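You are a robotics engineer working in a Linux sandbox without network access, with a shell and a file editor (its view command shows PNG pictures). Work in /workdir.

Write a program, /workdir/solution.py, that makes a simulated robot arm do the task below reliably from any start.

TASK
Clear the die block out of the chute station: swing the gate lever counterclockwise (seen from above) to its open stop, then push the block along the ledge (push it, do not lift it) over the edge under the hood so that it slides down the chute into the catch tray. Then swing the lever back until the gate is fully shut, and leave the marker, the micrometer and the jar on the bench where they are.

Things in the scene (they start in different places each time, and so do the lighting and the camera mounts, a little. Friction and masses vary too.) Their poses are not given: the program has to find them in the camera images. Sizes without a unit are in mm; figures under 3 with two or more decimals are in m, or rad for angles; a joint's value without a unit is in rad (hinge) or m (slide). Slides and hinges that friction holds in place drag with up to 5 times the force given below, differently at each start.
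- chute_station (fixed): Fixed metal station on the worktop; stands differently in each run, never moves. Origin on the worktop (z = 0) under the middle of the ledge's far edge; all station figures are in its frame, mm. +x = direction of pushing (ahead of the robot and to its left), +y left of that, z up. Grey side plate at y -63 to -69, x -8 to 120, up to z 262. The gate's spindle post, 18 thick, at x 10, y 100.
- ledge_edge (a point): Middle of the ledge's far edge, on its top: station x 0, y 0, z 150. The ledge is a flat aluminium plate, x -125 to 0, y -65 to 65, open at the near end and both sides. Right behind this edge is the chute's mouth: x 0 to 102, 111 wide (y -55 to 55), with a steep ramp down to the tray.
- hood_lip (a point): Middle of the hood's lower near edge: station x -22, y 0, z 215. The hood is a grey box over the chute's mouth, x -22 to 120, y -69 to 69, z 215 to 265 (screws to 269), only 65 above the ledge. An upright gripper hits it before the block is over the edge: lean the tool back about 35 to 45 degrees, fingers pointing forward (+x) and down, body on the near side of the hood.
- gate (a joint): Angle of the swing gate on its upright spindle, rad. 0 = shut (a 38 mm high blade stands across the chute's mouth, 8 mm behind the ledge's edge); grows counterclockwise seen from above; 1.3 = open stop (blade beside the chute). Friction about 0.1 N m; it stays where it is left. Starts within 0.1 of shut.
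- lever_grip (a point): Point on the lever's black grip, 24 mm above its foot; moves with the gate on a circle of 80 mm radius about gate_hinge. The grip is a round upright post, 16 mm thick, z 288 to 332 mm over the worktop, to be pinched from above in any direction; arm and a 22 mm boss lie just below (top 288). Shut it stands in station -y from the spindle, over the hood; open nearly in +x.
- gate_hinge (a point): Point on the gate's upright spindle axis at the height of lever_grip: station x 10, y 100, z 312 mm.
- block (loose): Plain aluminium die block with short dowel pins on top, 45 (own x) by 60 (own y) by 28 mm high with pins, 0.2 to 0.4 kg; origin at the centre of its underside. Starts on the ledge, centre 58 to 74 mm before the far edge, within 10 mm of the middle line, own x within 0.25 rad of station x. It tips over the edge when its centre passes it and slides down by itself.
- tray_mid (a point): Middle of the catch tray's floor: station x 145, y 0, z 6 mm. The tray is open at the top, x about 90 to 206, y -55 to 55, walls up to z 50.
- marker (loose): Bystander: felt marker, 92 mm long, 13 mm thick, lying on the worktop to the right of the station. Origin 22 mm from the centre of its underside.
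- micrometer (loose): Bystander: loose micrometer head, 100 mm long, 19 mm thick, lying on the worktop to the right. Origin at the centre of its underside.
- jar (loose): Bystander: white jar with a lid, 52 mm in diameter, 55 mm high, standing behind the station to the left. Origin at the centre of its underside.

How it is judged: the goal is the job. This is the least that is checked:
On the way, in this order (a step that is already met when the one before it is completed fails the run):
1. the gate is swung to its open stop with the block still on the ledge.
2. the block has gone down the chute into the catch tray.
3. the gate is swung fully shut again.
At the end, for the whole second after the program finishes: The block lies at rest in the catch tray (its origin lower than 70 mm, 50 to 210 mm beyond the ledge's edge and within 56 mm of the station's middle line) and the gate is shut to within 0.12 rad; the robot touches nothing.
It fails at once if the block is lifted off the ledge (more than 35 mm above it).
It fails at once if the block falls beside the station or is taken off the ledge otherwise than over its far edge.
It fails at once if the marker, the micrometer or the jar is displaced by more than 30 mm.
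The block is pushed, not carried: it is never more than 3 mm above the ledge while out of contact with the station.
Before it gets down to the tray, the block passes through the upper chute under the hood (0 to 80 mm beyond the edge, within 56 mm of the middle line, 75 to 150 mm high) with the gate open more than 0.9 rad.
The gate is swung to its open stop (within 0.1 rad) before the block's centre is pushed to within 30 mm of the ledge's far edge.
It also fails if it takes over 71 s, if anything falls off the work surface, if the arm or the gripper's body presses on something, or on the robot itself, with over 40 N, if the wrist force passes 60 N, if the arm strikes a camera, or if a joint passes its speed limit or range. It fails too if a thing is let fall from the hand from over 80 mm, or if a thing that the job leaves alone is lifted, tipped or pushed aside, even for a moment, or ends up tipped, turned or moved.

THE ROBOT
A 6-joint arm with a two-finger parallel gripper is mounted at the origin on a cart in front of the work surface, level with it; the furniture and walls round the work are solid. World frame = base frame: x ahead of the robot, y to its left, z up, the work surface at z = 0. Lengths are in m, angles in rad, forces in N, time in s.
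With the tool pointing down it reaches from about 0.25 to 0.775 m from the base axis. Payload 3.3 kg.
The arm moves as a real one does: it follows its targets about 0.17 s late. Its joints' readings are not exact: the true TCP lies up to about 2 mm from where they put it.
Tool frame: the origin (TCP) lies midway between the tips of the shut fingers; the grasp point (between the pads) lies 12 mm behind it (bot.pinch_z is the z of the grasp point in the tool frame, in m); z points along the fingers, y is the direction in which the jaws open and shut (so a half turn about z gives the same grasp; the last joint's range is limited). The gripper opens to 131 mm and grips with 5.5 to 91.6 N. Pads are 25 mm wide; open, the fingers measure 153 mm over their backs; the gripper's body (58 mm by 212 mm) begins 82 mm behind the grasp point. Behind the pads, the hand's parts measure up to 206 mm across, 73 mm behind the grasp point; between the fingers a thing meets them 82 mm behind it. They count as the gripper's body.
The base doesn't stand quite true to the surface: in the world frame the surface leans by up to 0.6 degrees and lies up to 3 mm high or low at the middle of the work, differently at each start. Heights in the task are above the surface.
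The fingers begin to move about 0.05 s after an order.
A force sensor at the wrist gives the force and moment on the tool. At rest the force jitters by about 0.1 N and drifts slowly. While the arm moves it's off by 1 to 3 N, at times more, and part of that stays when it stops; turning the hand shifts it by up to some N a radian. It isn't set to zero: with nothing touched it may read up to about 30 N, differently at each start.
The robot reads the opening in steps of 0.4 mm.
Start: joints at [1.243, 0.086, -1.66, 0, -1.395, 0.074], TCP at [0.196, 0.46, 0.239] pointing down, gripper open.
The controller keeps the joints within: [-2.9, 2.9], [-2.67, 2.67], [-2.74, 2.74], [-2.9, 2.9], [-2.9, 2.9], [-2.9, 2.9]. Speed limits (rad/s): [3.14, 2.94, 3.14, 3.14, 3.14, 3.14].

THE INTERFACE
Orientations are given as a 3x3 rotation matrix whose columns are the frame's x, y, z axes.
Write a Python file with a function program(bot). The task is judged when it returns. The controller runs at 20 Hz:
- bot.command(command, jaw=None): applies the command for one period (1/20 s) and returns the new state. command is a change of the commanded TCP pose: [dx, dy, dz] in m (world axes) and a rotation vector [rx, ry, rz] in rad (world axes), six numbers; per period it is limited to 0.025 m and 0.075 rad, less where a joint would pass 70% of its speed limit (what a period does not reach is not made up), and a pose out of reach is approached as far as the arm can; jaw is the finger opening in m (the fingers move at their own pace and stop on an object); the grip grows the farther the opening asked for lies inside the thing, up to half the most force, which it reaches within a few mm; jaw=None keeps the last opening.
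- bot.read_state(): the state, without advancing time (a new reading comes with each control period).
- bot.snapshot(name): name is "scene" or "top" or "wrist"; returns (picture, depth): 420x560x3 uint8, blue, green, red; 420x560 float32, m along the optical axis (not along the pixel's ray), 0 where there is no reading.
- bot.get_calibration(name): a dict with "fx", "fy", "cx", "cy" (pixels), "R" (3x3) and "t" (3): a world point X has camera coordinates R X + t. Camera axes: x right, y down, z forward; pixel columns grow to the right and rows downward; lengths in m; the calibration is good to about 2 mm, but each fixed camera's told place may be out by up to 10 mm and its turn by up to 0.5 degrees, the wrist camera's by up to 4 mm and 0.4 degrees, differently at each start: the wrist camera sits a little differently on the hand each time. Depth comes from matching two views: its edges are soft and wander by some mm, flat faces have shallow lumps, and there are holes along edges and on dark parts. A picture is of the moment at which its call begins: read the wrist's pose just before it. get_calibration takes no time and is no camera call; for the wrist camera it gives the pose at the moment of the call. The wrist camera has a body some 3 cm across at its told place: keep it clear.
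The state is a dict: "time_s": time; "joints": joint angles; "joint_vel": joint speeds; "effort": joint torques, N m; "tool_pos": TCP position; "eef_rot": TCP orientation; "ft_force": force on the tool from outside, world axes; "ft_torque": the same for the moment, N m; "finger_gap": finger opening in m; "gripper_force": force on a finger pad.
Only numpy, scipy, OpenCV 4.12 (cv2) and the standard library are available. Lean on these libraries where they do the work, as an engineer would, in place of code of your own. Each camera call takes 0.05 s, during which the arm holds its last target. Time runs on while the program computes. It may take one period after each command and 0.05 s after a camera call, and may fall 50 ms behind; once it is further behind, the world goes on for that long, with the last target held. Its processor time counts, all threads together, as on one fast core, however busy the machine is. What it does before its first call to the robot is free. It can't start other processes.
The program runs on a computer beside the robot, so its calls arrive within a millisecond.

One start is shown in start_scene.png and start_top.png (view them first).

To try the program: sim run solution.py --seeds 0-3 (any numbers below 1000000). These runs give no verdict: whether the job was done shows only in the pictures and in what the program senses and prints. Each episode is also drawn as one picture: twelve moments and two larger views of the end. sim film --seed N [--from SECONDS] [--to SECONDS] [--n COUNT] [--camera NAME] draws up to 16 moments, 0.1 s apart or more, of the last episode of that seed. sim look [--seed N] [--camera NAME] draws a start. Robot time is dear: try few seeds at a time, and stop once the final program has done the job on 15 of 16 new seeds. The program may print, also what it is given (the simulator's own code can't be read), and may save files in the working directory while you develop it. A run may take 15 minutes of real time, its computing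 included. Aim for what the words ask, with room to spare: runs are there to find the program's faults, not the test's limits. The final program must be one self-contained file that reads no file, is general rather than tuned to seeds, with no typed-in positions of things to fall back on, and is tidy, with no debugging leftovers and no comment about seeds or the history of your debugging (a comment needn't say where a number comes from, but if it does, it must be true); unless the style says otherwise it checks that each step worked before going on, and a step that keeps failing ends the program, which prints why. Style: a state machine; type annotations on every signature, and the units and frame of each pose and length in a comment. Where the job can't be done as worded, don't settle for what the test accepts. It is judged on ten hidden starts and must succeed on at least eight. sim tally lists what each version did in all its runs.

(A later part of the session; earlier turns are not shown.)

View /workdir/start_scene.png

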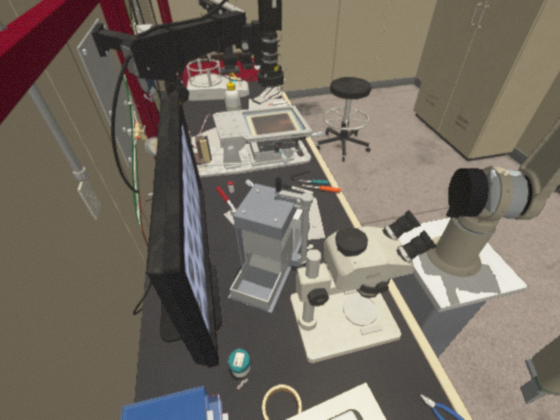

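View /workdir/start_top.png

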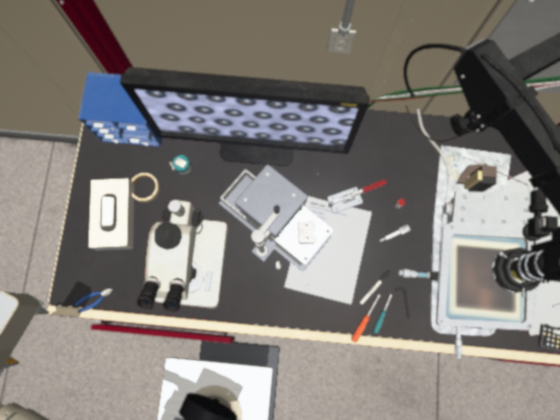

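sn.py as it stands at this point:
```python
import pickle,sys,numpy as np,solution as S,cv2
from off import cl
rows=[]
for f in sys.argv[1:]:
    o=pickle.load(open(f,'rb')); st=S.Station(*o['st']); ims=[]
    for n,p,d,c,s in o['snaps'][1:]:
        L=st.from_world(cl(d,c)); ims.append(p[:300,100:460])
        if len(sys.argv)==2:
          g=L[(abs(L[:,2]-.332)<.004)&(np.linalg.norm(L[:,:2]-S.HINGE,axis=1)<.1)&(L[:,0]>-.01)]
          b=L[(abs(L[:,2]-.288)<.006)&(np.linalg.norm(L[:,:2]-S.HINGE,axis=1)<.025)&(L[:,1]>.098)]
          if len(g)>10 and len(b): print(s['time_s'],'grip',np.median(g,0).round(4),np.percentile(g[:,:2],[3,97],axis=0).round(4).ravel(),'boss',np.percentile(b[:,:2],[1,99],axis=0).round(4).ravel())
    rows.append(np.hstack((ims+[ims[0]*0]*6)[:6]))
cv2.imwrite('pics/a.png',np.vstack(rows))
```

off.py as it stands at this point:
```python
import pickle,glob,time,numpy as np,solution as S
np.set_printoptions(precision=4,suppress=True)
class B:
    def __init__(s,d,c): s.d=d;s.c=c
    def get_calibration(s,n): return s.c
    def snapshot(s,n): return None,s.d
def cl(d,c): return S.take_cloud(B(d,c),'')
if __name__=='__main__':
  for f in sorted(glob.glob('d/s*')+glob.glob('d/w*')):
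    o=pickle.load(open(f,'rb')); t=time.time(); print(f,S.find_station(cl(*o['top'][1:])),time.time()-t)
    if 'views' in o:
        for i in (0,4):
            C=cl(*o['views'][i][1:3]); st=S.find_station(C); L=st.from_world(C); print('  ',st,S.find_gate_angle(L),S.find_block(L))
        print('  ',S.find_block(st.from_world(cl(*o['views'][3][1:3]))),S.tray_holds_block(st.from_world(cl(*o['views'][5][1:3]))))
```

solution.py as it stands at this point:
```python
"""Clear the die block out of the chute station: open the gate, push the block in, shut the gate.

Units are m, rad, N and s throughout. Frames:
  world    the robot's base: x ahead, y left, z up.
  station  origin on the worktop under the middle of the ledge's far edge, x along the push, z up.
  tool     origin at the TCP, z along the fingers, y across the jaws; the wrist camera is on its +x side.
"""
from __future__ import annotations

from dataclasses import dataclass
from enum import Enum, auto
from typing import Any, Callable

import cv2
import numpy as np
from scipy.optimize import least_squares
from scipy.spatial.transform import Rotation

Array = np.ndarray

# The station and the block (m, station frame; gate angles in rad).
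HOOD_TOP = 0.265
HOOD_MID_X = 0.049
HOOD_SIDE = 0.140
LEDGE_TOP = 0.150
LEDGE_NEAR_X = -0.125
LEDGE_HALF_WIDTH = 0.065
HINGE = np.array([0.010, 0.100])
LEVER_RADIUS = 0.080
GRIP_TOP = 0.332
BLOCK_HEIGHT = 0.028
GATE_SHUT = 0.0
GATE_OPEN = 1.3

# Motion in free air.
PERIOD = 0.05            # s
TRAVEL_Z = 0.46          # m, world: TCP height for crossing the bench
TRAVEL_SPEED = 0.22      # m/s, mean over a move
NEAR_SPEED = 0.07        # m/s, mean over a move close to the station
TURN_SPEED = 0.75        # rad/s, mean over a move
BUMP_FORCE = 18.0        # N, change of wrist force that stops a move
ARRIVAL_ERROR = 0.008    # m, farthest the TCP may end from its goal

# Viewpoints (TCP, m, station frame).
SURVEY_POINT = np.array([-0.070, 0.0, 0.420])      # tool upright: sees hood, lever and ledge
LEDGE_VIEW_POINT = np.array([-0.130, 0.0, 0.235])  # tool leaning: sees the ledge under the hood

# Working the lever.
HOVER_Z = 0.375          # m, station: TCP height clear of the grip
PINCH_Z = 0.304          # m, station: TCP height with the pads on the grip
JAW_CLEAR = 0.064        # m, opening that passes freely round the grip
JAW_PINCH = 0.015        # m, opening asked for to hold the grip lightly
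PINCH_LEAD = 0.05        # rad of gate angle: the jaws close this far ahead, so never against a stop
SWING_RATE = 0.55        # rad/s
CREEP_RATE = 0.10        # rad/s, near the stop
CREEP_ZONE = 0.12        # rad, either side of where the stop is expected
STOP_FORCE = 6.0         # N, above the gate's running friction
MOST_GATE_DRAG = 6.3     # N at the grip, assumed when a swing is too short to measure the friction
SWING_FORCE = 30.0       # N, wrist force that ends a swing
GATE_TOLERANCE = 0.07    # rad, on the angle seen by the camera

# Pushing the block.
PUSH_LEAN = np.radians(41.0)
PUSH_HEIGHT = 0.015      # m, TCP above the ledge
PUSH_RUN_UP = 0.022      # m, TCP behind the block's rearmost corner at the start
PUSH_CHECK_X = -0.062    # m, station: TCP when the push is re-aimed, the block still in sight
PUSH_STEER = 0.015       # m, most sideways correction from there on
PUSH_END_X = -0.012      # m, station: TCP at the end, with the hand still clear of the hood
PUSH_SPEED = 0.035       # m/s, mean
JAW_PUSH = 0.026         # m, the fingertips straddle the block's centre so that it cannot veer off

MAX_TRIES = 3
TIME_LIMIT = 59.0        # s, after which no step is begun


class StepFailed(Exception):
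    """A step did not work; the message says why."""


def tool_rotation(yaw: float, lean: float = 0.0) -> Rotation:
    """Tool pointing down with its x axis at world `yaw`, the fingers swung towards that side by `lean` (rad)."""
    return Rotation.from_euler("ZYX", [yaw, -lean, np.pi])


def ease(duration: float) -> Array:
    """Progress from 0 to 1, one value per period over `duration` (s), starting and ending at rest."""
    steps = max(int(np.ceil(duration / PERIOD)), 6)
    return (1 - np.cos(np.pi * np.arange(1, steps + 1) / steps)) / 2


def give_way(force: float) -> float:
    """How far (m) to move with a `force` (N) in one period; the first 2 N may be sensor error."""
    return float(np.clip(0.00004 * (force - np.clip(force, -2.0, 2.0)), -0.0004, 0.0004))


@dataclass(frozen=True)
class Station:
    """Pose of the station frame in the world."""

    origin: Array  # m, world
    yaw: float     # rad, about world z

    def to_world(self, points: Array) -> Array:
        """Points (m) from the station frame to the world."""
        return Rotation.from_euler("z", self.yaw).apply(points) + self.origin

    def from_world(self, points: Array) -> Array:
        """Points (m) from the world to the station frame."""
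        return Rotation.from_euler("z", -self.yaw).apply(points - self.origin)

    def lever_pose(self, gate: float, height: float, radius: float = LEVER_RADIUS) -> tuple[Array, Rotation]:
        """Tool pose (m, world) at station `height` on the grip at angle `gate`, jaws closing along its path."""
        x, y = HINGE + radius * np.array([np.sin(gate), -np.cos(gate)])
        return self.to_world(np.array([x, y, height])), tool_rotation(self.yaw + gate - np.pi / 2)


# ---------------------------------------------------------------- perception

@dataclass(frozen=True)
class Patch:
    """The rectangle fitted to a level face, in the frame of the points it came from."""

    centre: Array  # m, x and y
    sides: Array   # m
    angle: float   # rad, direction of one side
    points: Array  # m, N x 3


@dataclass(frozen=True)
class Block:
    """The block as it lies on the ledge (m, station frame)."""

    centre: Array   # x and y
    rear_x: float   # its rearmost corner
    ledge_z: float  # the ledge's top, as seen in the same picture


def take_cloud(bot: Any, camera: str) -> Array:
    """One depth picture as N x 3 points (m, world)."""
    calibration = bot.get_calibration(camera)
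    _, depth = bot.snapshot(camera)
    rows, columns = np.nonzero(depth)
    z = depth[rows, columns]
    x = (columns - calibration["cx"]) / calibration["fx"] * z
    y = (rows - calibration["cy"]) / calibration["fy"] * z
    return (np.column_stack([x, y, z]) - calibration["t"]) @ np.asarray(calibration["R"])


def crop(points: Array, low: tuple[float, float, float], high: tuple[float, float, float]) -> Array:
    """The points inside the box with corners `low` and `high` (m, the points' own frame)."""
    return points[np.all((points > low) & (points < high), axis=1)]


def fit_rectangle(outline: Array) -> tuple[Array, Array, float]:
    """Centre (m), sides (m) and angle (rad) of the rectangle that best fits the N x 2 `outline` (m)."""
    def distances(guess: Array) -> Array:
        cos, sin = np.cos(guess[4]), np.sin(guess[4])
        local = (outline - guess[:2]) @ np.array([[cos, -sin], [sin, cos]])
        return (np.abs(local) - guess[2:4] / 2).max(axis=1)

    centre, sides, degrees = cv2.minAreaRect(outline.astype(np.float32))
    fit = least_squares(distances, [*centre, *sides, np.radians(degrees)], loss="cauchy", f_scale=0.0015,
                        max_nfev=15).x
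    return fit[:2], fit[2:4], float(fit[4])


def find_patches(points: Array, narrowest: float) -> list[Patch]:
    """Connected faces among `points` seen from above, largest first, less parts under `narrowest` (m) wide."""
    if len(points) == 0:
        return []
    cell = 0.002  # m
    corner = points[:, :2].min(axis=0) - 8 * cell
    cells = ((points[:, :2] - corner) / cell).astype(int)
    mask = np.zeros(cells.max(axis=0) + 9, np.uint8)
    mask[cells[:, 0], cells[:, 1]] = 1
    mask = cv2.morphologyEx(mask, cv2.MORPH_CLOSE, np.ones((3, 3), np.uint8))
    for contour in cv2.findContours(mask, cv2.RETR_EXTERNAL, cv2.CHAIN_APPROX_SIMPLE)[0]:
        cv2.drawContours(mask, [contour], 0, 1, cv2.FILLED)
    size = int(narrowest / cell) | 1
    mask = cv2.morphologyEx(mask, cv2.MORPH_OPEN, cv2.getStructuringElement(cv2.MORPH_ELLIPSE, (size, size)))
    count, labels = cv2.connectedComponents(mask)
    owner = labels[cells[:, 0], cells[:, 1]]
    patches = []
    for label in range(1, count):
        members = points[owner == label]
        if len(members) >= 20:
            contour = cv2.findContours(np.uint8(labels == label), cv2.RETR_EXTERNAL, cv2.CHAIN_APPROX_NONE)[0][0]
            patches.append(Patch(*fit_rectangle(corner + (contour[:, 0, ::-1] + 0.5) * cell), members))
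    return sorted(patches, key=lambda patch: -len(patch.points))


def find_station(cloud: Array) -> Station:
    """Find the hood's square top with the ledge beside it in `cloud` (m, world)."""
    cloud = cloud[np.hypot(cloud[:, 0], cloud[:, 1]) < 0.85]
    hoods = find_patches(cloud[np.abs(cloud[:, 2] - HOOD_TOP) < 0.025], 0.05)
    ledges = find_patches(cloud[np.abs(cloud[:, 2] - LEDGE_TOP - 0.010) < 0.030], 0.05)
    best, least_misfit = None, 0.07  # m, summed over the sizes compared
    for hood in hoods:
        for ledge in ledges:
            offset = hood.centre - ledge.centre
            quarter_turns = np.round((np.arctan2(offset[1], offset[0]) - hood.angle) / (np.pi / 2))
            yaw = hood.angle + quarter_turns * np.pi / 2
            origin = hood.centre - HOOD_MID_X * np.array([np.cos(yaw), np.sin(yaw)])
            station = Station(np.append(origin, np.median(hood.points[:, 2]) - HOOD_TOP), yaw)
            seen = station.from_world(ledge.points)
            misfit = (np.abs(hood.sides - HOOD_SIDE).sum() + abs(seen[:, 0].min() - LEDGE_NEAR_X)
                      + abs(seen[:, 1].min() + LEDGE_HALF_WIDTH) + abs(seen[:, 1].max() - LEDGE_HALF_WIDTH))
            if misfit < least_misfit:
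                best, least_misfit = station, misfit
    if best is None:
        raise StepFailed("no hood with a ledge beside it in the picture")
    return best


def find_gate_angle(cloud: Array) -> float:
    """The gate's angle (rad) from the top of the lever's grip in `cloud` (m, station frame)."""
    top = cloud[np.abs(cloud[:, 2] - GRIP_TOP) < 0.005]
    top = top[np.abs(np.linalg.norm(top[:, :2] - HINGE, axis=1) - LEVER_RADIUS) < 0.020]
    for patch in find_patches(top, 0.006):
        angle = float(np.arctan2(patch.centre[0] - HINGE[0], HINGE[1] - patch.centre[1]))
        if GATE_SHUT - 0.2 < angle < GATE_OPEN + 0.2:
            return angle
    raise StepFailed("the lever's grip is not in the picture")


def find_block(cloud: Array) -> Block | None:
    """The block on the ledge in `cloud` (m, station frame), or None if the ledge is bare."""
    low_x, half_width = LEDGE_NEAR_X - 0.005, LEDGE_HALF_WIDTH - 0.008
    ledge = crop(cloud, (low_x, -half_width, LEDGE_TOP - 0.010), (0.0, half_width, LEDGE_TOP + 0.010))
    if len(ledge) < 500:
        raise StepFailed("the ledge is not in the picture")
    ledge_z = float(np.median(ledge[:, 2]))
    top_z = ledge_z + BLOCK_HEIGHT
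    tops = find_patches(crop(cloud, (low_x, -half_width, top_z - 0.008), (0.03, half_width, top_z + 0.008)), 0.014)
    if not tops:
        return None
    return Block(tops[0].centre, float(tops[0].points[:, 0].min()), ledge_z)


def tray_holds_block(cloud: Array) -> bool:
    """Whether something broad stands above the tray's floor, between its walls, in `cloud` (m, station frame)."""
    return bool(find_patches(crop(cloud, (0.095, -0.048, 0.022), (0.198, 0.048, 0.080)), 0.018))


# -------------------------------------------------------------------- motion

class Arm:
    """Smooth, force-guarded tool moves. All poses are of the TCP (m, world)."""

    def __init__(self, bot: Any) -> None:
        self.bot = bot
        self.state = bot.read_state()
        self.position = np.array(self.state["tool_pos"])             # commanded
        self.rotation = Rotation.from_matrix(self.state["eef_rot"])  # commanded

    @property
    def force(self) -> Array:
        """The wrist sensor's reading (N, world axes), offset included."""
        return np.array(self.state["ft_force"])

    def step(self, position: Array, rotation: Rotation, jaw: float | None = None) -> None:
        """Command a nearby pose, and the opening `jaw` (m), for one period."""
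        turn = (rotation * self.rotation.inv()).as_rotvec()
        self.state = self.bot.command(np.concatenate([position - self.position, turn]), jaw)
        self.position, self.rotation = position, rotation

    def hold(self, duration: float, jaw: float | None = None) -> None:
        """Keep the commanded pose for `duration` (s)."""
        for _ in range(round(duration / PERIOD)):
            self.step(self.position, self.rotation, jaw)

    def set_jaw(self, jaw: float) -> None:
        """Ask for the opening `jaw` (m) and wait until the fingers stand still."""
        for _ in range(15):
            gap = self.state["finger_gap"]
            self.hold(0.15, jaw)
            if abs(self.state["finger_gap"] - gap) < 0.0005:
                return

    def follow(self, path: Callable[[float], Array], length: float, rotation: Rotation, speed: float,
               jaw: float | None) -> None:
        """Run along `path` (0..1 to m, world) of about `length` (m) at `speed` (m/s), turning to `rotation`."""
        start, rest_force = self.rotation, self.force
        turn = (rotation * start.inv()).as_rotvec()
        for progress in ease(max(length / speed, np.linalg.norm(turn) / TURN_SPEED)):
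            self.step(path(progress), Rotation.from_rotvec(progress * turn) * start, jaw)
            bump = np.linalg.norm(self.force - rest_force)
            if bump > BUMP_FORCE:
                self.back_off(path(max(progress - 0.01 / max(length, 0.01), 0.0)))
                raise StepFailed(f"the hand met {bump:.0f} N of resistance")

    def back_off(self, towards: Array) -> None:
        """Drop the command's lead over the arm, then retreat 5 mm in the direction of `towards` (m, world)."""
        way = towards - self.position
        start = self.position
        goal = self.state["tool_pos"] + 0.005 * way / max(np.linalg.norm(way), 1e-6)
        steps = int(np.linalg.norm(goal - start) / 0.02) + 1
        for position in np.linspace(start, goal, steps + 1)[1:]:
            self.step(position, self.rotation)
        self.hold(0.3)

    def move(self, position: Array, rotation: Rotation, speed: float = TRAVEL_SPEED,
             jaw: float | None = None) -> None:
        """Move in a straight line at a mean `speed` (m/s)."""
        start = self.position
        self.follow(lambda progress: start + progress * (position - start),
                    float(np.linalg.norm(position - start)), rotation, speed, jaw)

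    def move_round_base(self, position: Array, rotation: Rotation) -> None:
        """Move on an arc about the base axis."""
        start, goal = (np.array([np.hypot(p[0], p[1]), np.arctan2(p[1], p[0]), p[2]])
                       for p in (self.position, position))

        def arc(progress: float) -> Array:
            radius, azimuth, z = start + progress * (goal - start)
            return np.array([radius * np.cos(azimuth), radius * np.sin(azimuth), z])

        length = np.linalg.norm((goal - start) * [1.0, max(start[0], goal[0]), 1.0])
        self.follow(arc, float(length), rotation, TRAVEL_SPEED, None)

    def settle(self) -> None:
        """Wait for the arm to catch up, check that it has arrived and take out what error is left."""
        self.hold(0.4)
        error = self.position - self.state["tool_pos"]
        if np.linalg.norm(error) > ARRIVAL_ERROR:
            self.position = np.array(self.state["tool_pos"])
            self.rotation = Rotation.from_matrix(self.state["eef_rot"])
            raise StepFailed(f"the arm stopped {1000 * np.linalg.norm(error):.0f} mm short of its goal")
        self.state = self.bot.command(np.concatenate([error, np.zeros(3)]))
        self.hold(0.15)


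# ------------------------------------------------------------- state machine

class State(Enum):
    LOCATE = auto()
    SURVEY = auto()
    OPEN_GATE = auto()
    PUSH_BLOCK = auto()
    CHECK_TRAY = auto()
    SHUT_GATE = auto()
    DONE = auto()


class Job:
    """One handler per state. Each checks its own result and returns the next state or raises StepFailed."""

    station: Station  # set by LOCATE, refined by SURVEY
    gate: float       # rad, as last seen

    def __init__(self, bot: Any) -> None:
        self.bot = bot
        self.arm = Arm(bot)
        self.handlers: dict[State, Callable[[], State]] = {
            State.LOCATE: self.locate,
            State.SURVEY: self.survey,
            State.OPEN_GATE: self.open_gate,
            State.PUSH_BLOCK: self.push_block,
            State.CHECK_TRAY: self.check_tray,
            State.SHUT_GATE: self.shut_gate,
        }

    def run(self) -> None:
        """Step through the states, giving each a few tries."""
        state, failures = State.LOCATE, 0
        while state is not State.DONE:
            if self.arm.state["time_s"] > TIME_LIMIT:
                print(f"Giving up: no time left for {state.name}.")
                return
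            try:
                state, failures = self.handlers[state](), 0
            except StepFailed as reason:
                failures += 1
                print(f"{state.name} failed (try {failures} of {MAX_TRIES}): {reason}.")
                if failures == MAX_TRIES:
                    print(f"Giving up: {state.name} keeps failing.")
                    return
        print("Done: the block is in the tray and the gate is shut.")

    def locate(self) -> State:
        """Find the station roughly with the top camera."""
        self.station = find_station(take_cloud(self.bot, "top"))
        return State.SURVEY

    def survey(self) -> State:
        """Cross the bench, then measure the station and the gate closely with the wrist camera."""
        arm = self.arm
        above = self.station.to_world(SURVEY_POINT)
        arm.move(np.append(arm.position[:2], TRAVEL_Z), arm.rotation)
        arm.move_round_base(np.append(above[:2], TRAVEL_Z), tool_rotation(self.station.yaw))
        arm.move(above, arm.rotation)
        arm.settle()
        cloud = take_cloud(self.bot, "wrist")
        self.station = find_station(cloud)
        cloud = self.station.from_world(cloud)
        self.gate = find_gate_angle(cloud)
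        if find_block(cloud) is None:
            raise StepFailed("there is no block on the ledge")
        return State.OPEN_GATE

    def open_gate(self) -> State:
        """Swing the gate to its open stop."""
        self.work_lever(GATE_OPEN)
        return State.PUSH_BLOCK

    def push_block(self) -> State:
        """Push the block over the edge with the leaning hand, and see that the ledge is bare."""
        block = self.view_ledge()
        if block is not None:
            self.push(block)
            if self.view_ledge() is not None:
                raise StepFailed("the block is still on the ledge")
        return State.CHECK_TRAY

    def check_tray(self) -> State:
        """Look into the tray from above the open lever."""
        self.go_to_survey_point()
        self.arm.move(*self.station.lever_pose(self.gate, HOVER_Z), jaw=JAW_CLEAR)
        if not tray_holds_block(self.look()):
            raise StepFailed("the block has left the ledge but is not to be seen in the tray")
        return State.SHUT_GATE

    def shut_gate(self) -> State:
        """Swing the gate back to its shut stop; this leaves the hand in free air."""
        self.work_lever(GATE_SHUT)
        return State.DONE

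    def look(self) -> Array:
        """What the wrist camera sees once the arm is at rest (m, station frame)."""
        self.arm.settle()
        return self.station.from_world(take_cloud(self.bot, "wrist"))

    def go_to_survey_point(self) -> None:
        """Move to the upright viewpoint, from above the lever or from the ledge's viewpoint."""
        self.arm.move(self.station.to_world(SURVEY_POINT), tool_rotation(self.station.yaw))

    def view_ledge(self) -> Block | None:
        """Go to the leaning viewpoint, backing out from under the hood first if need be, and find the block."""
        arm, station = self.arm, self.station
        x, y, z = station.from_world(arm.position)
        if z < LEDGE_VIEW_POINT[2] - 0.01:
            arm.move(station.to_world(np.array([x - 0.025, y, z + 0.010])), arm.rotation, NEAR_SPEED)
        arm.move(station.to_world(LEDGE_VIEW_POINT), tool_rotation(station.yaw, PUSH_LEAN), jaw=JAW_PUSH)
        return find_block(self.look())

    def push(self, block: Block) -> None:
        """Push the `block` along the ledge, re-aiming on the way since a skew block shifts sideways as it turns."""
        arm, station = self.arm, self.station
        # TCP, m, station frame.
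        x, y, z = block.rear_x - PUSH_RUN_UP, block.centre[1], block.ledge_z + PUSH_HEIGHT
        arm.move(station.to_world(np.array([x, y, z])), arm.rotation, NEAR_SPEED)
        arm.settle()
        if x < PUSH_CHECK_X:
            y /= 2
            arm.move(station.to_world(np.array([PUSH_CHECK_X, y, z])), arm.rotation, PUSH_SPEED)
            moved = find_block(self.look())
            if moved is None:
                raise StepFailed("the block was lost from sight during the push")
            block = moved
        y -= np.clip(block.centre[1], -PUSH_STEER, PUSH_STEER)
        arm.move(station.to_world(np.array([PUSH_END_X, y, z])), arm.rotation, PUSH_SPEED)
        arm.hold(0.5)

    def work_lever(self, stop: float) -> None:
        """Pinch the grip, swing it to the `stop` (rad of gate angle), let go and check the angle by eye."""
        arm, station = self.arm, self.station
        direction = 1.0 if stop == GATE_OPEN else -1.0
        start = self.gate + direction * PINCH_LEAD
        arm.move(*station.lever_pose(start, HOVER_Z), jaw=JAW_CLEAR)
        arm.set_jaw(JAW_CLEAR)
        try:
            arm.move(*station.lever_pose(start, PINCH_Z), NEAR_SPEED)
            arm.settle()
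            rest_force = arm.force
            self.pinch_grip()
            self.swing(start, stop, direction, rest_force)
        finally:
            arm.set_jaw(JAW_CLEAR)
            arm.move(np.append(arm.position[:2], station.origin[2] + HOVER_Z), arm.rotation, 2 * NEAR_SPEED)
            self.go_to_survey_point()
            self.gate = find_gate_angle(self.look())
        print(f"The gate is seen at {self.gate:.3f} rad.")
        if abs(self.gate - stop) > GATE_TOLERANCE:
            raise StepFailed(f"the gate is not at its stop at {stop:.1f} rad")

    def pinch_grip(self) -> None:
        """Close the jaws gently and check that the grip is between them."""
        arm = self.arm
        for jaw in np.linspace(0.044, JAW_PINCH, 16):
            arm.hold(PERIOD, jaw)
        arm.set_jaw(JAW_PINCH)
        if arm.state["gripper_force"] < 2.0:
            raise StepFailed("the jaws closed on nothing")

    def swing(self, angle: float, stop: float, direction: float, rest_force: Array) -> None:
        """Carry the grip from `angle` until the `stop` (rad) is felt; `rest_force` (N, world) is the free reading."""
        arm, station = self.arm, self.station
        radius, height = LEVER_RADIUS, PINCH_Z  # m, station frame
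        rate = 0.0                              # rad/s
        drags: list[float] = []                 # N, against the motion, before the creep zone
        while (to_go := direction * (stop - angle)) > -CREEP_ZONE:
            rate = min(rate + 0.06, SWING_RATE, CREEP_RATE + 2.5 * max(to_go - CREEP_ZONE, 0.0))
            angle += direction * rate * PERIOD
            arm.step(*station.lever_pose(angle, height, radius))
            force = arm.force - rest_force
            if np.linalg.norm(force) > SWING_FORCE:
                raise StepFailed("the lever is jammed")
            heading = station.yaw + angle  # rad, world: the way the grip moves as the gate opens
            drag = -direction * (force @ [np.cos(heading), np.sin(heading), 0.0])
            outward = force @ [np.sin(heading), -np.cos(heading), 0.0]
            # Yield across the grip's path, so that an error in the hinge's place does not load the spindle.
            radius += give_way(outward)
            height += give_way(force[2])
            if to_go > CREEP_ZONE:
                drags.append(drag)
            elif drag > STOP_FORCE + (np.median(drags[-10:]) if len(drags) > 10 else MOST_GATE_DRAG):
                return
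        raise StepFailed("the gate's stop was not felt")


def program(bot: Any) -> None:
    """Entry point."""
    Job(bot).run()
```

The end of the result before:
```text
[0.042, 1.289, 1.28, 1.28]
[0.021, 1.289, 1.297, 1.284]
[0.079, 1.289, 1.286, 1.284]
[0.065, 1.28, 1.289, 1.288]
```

```bash
cd /workdir; mkdir -p old; mv d/r_* old/; cat solution.py wrap.py > dev.py; sim run dev.py --seeds 0-2; python3 sn.py d/r_*
```

View /workdir/pics/a.png

```text
seed 0: ran (42.1 s)
  peaks (forces smoothed over 0.04 s; joint_speed as a share of its limit): {'wrist_N': 12.83, 'joint_speed': 0.4}
  printed:
      block (array([-0.0611,  0.0097]), -0.0957, 0.1496)
    The gate is seen at 1.281 rad.
      block (array([-0.0608,  0.0088]), -0.0962, 0.1479)
      block (array([-0.0277, -0.0025]), -0.0668, 0.1481)
      block None
    The gate is seen at -0.011 rad.
    Done: the block is in the tray and the gate is shut.
    Station(origin=array([ 0.55970661, -0.18044737,  0.003517  ]), yaw=np.float64(0.9405733155628322))
seed 1: ran (42.05 s)
  peaks (forces smoothed over 0.04 s; joint_speed as a share of its limit): {'wrist_N': 15.4, 'joint_speed': 0.4}
  printed:
      block (array([-0.0694, -0.0006]), -0.1016, 0.151)
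    The gate is seen at 1.280 rad.
      block (array([-0.069 , -0.0005]), -0.1029, 0.1489)
      block (array([-0.0327, -0.0098]), -0.0653, 0.149)
      block None
    The gate is seen at 0.012 rad.
    Done: the block is in the tray and the gate is shut.
    Station(origin=array([ 0.55204156, -0.11689074,  0.00136972]), yaw=np.float64(1.4060279308292505))
seed 2: ran (42.3 s)
  peaks (forces smoothed over 0.04 s; joint_speed as a share of its limit): {'wrist_N': 12.28, 'joint_speed': 0.41}
  printed:
      block (array([-0.0635,  0.002 ]), -0.0935, 0.1491)
    The gate is seen at 1.294 rad.
      block (array([-0.0626,  0.0021]), -0.0967, 0.1474)
      block (array([-0.0509, -0.0106]), -0.0952, 0.1477)
      block None
    The gate is seen at -0.018 rad.
    Done: the block is in the tray and the gate is shut.
    Station(origin=array([ 0.53570449, -0.17899894, -0.00122835]), yaw=np.float64(0.9531457498589552))
seed 0 drawn, picture: /workdir/pics/film_14_0.png
seed 1 drawn, picture: /workdir/pics/film_14_1.png
seed 2 drawn, picture: /workdir/pics/film_14_2.png
3 run
```

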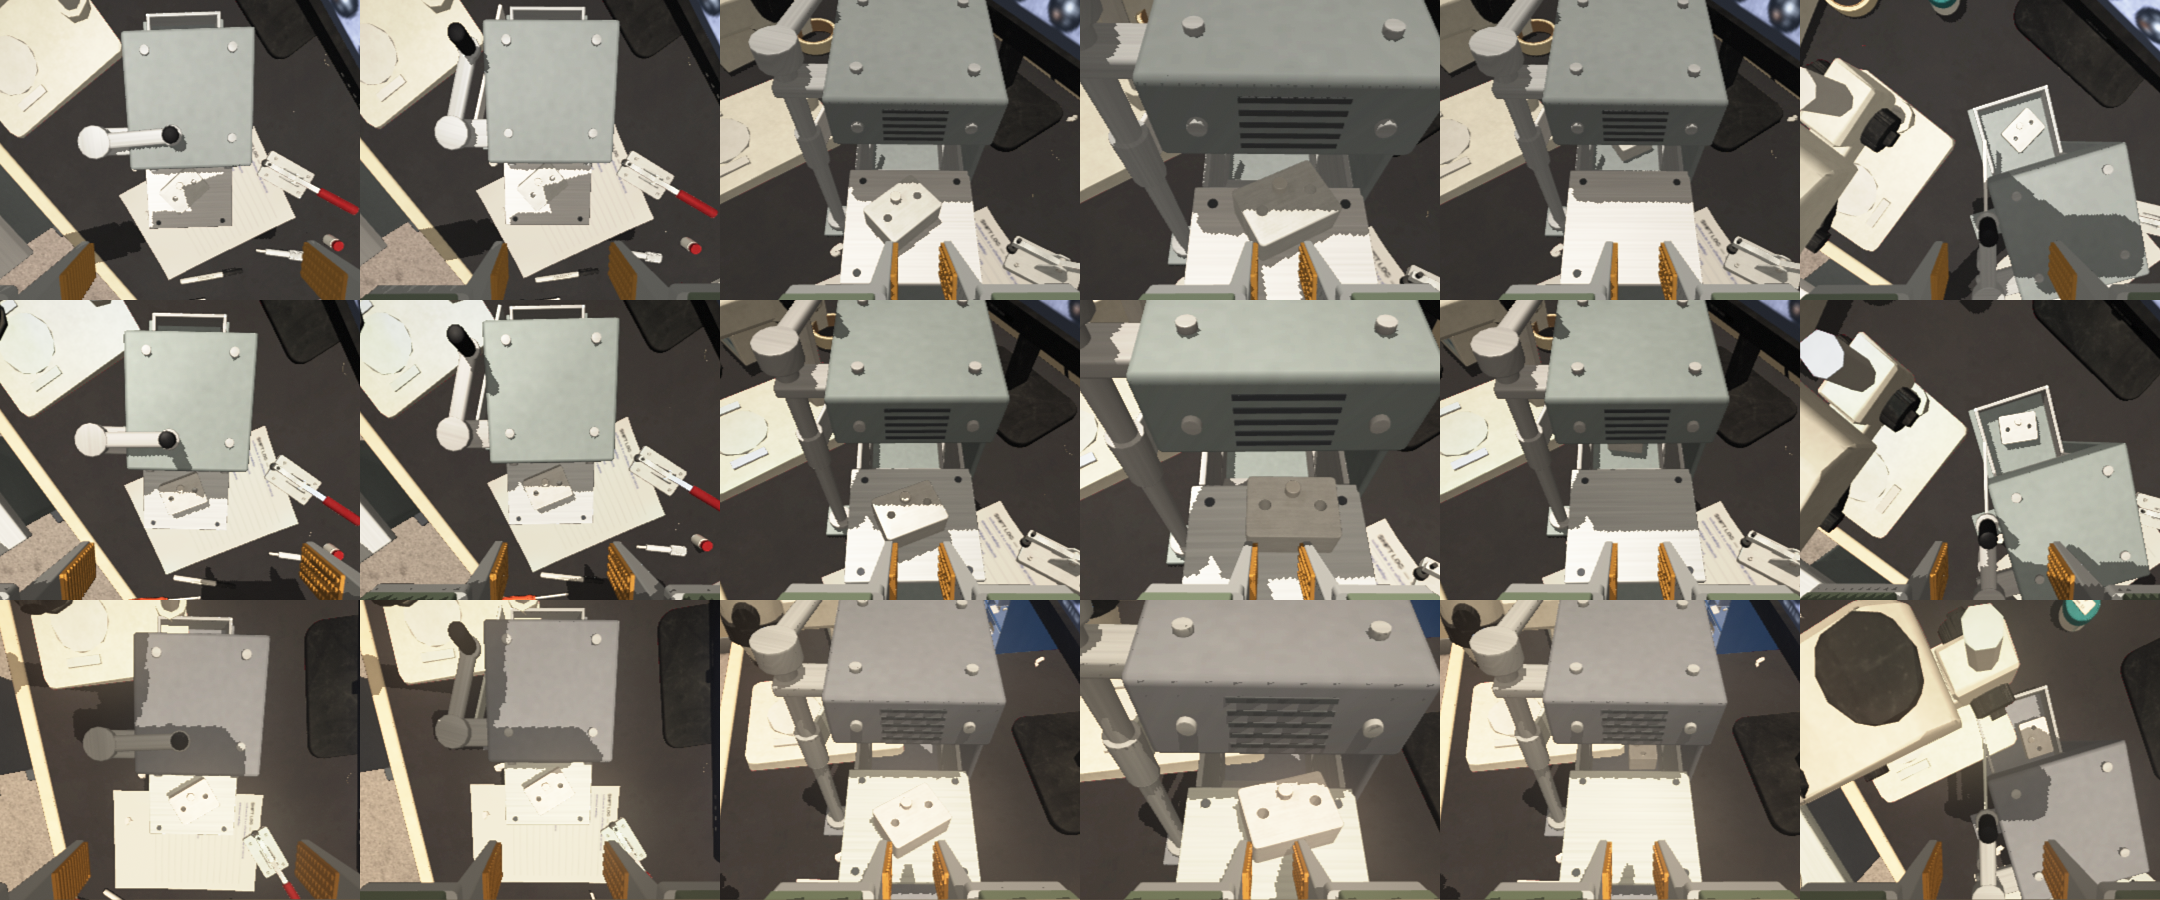

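```bash
cd /workdir; python3 - <<'E'
s=open('solution.py').read()
def rep(a,b):
    global s
    assert s.count(a)==1,a
    s=s.replace(a,b)
rep('''            moved = find_block(self.look())
''','''            cloud = self.look()
            fingers = (cloud[:, 0] < PUSH_CHECK_X + FINGER_REACH) & (cloud[:, 2] > LEDGE_TOP + 0.010)
            moved = find_block(cloud[~fingers])
''')
rep('''PUSH_CHECK_X =''','''FINGER_REACH = 0.010     # m, how far the leaning fingertips stand ahead of the TCP
PUSH_CHECK_X =''')
rep('''
# Working the lever.''','''TRAY_VIEW_POINT = np.array([0.085, 0.015, 0.420])  # tool turned as at the open lever: sees past the hood

# Working the lever.''')
rep('''        """Look into the tray from above the open lever."""
        self.go_to_survey_point()
        self.arm.move(*self.station.lever_pose(self.gate, HOVER_Z), jaw=JAW_CLEAR)
''','''        """Look down into the tray and see that the block is there."""
        self.go_to_survey_point()
        _, rotation = self.station.lever_pose(GATE_OPEN, HOVER_Z)
        self.arm.move(self.station.to_world(TRAY_VIEW_POINT), rotation, jaw=JAW_CLEAR)
''')
open('solution.py','w').write(s)
E
python3 - <<'E'
import pickle,glob,solution as S,numpy as np
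from off import cl
for f in sorted(glob.glob('d/r_*')):
  o=pickle.load(open(f,'rb')); st=S.Station(*o['st'])
  c=st.from_world(cl(*o['snaps'][4][2:4])); fi=(c[:,0]<-.052)&(c[:,2]>.16); print(S.find_block(c[~fi]))
  W=cl(*o['snaps'][6][2:4]); m=S.crop(W,(.25,.055,.2),(.6,.25,.385)); m2=S.crop(cl(*o['snaps'][0][2:4]),(.28,.0,.3),(.6,.25,.5))
  print('microscope top',np.percentile(m[:,2],[90,99]),np.percentile(m2[:,2],[99,100]), 'ymin',np.percentile(m2[:,1],1))
  q=np.array([s['joints'] for s in o['log']]); print(q.min(0).round(2),q.max(0).round(2))
E
```

```text
Block(centre=array([-0.0274, -0.0025]), rear_x=-0.05199426886716043, ledge_z=0.14814728582606884)
microscope top [0.358  0.3593] [0.367  0.3699] ymin 0.06733624301336594
[-0.89  0.07 -1.66 -0.   -1.91 -2.01] [ 1.24  0.39 -0.91  0.75 -1.31  0.42]
Block(centre=array([-0.03  , -0.0107]), rear_x=-0.05198434164614509, ledge_z=0.14774648251650072)
microscope top [0.3521 0.3533] [0.3618 0.3663] ymin 0.06862760995095764
[-0.92  0.07 -1.69 -0.   -1.9  -2.05] [ 1.24  0.39 -0.96  0.74 -1.31  0.39]
Block(centre=array([-0.0311, -0.0093]), rear_x=-0.05199662681053044, ledge_z=0.14902108113169674)
microscope top [0.3542 0.3555] [0.3556 0.3587] ymin 0.08138994592495694
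[-0.72  0.03 -1.66 -0.   -1.91 -2.18] [ 1.24  0.64 -0.94  0.65 -1.4   0.07]
```

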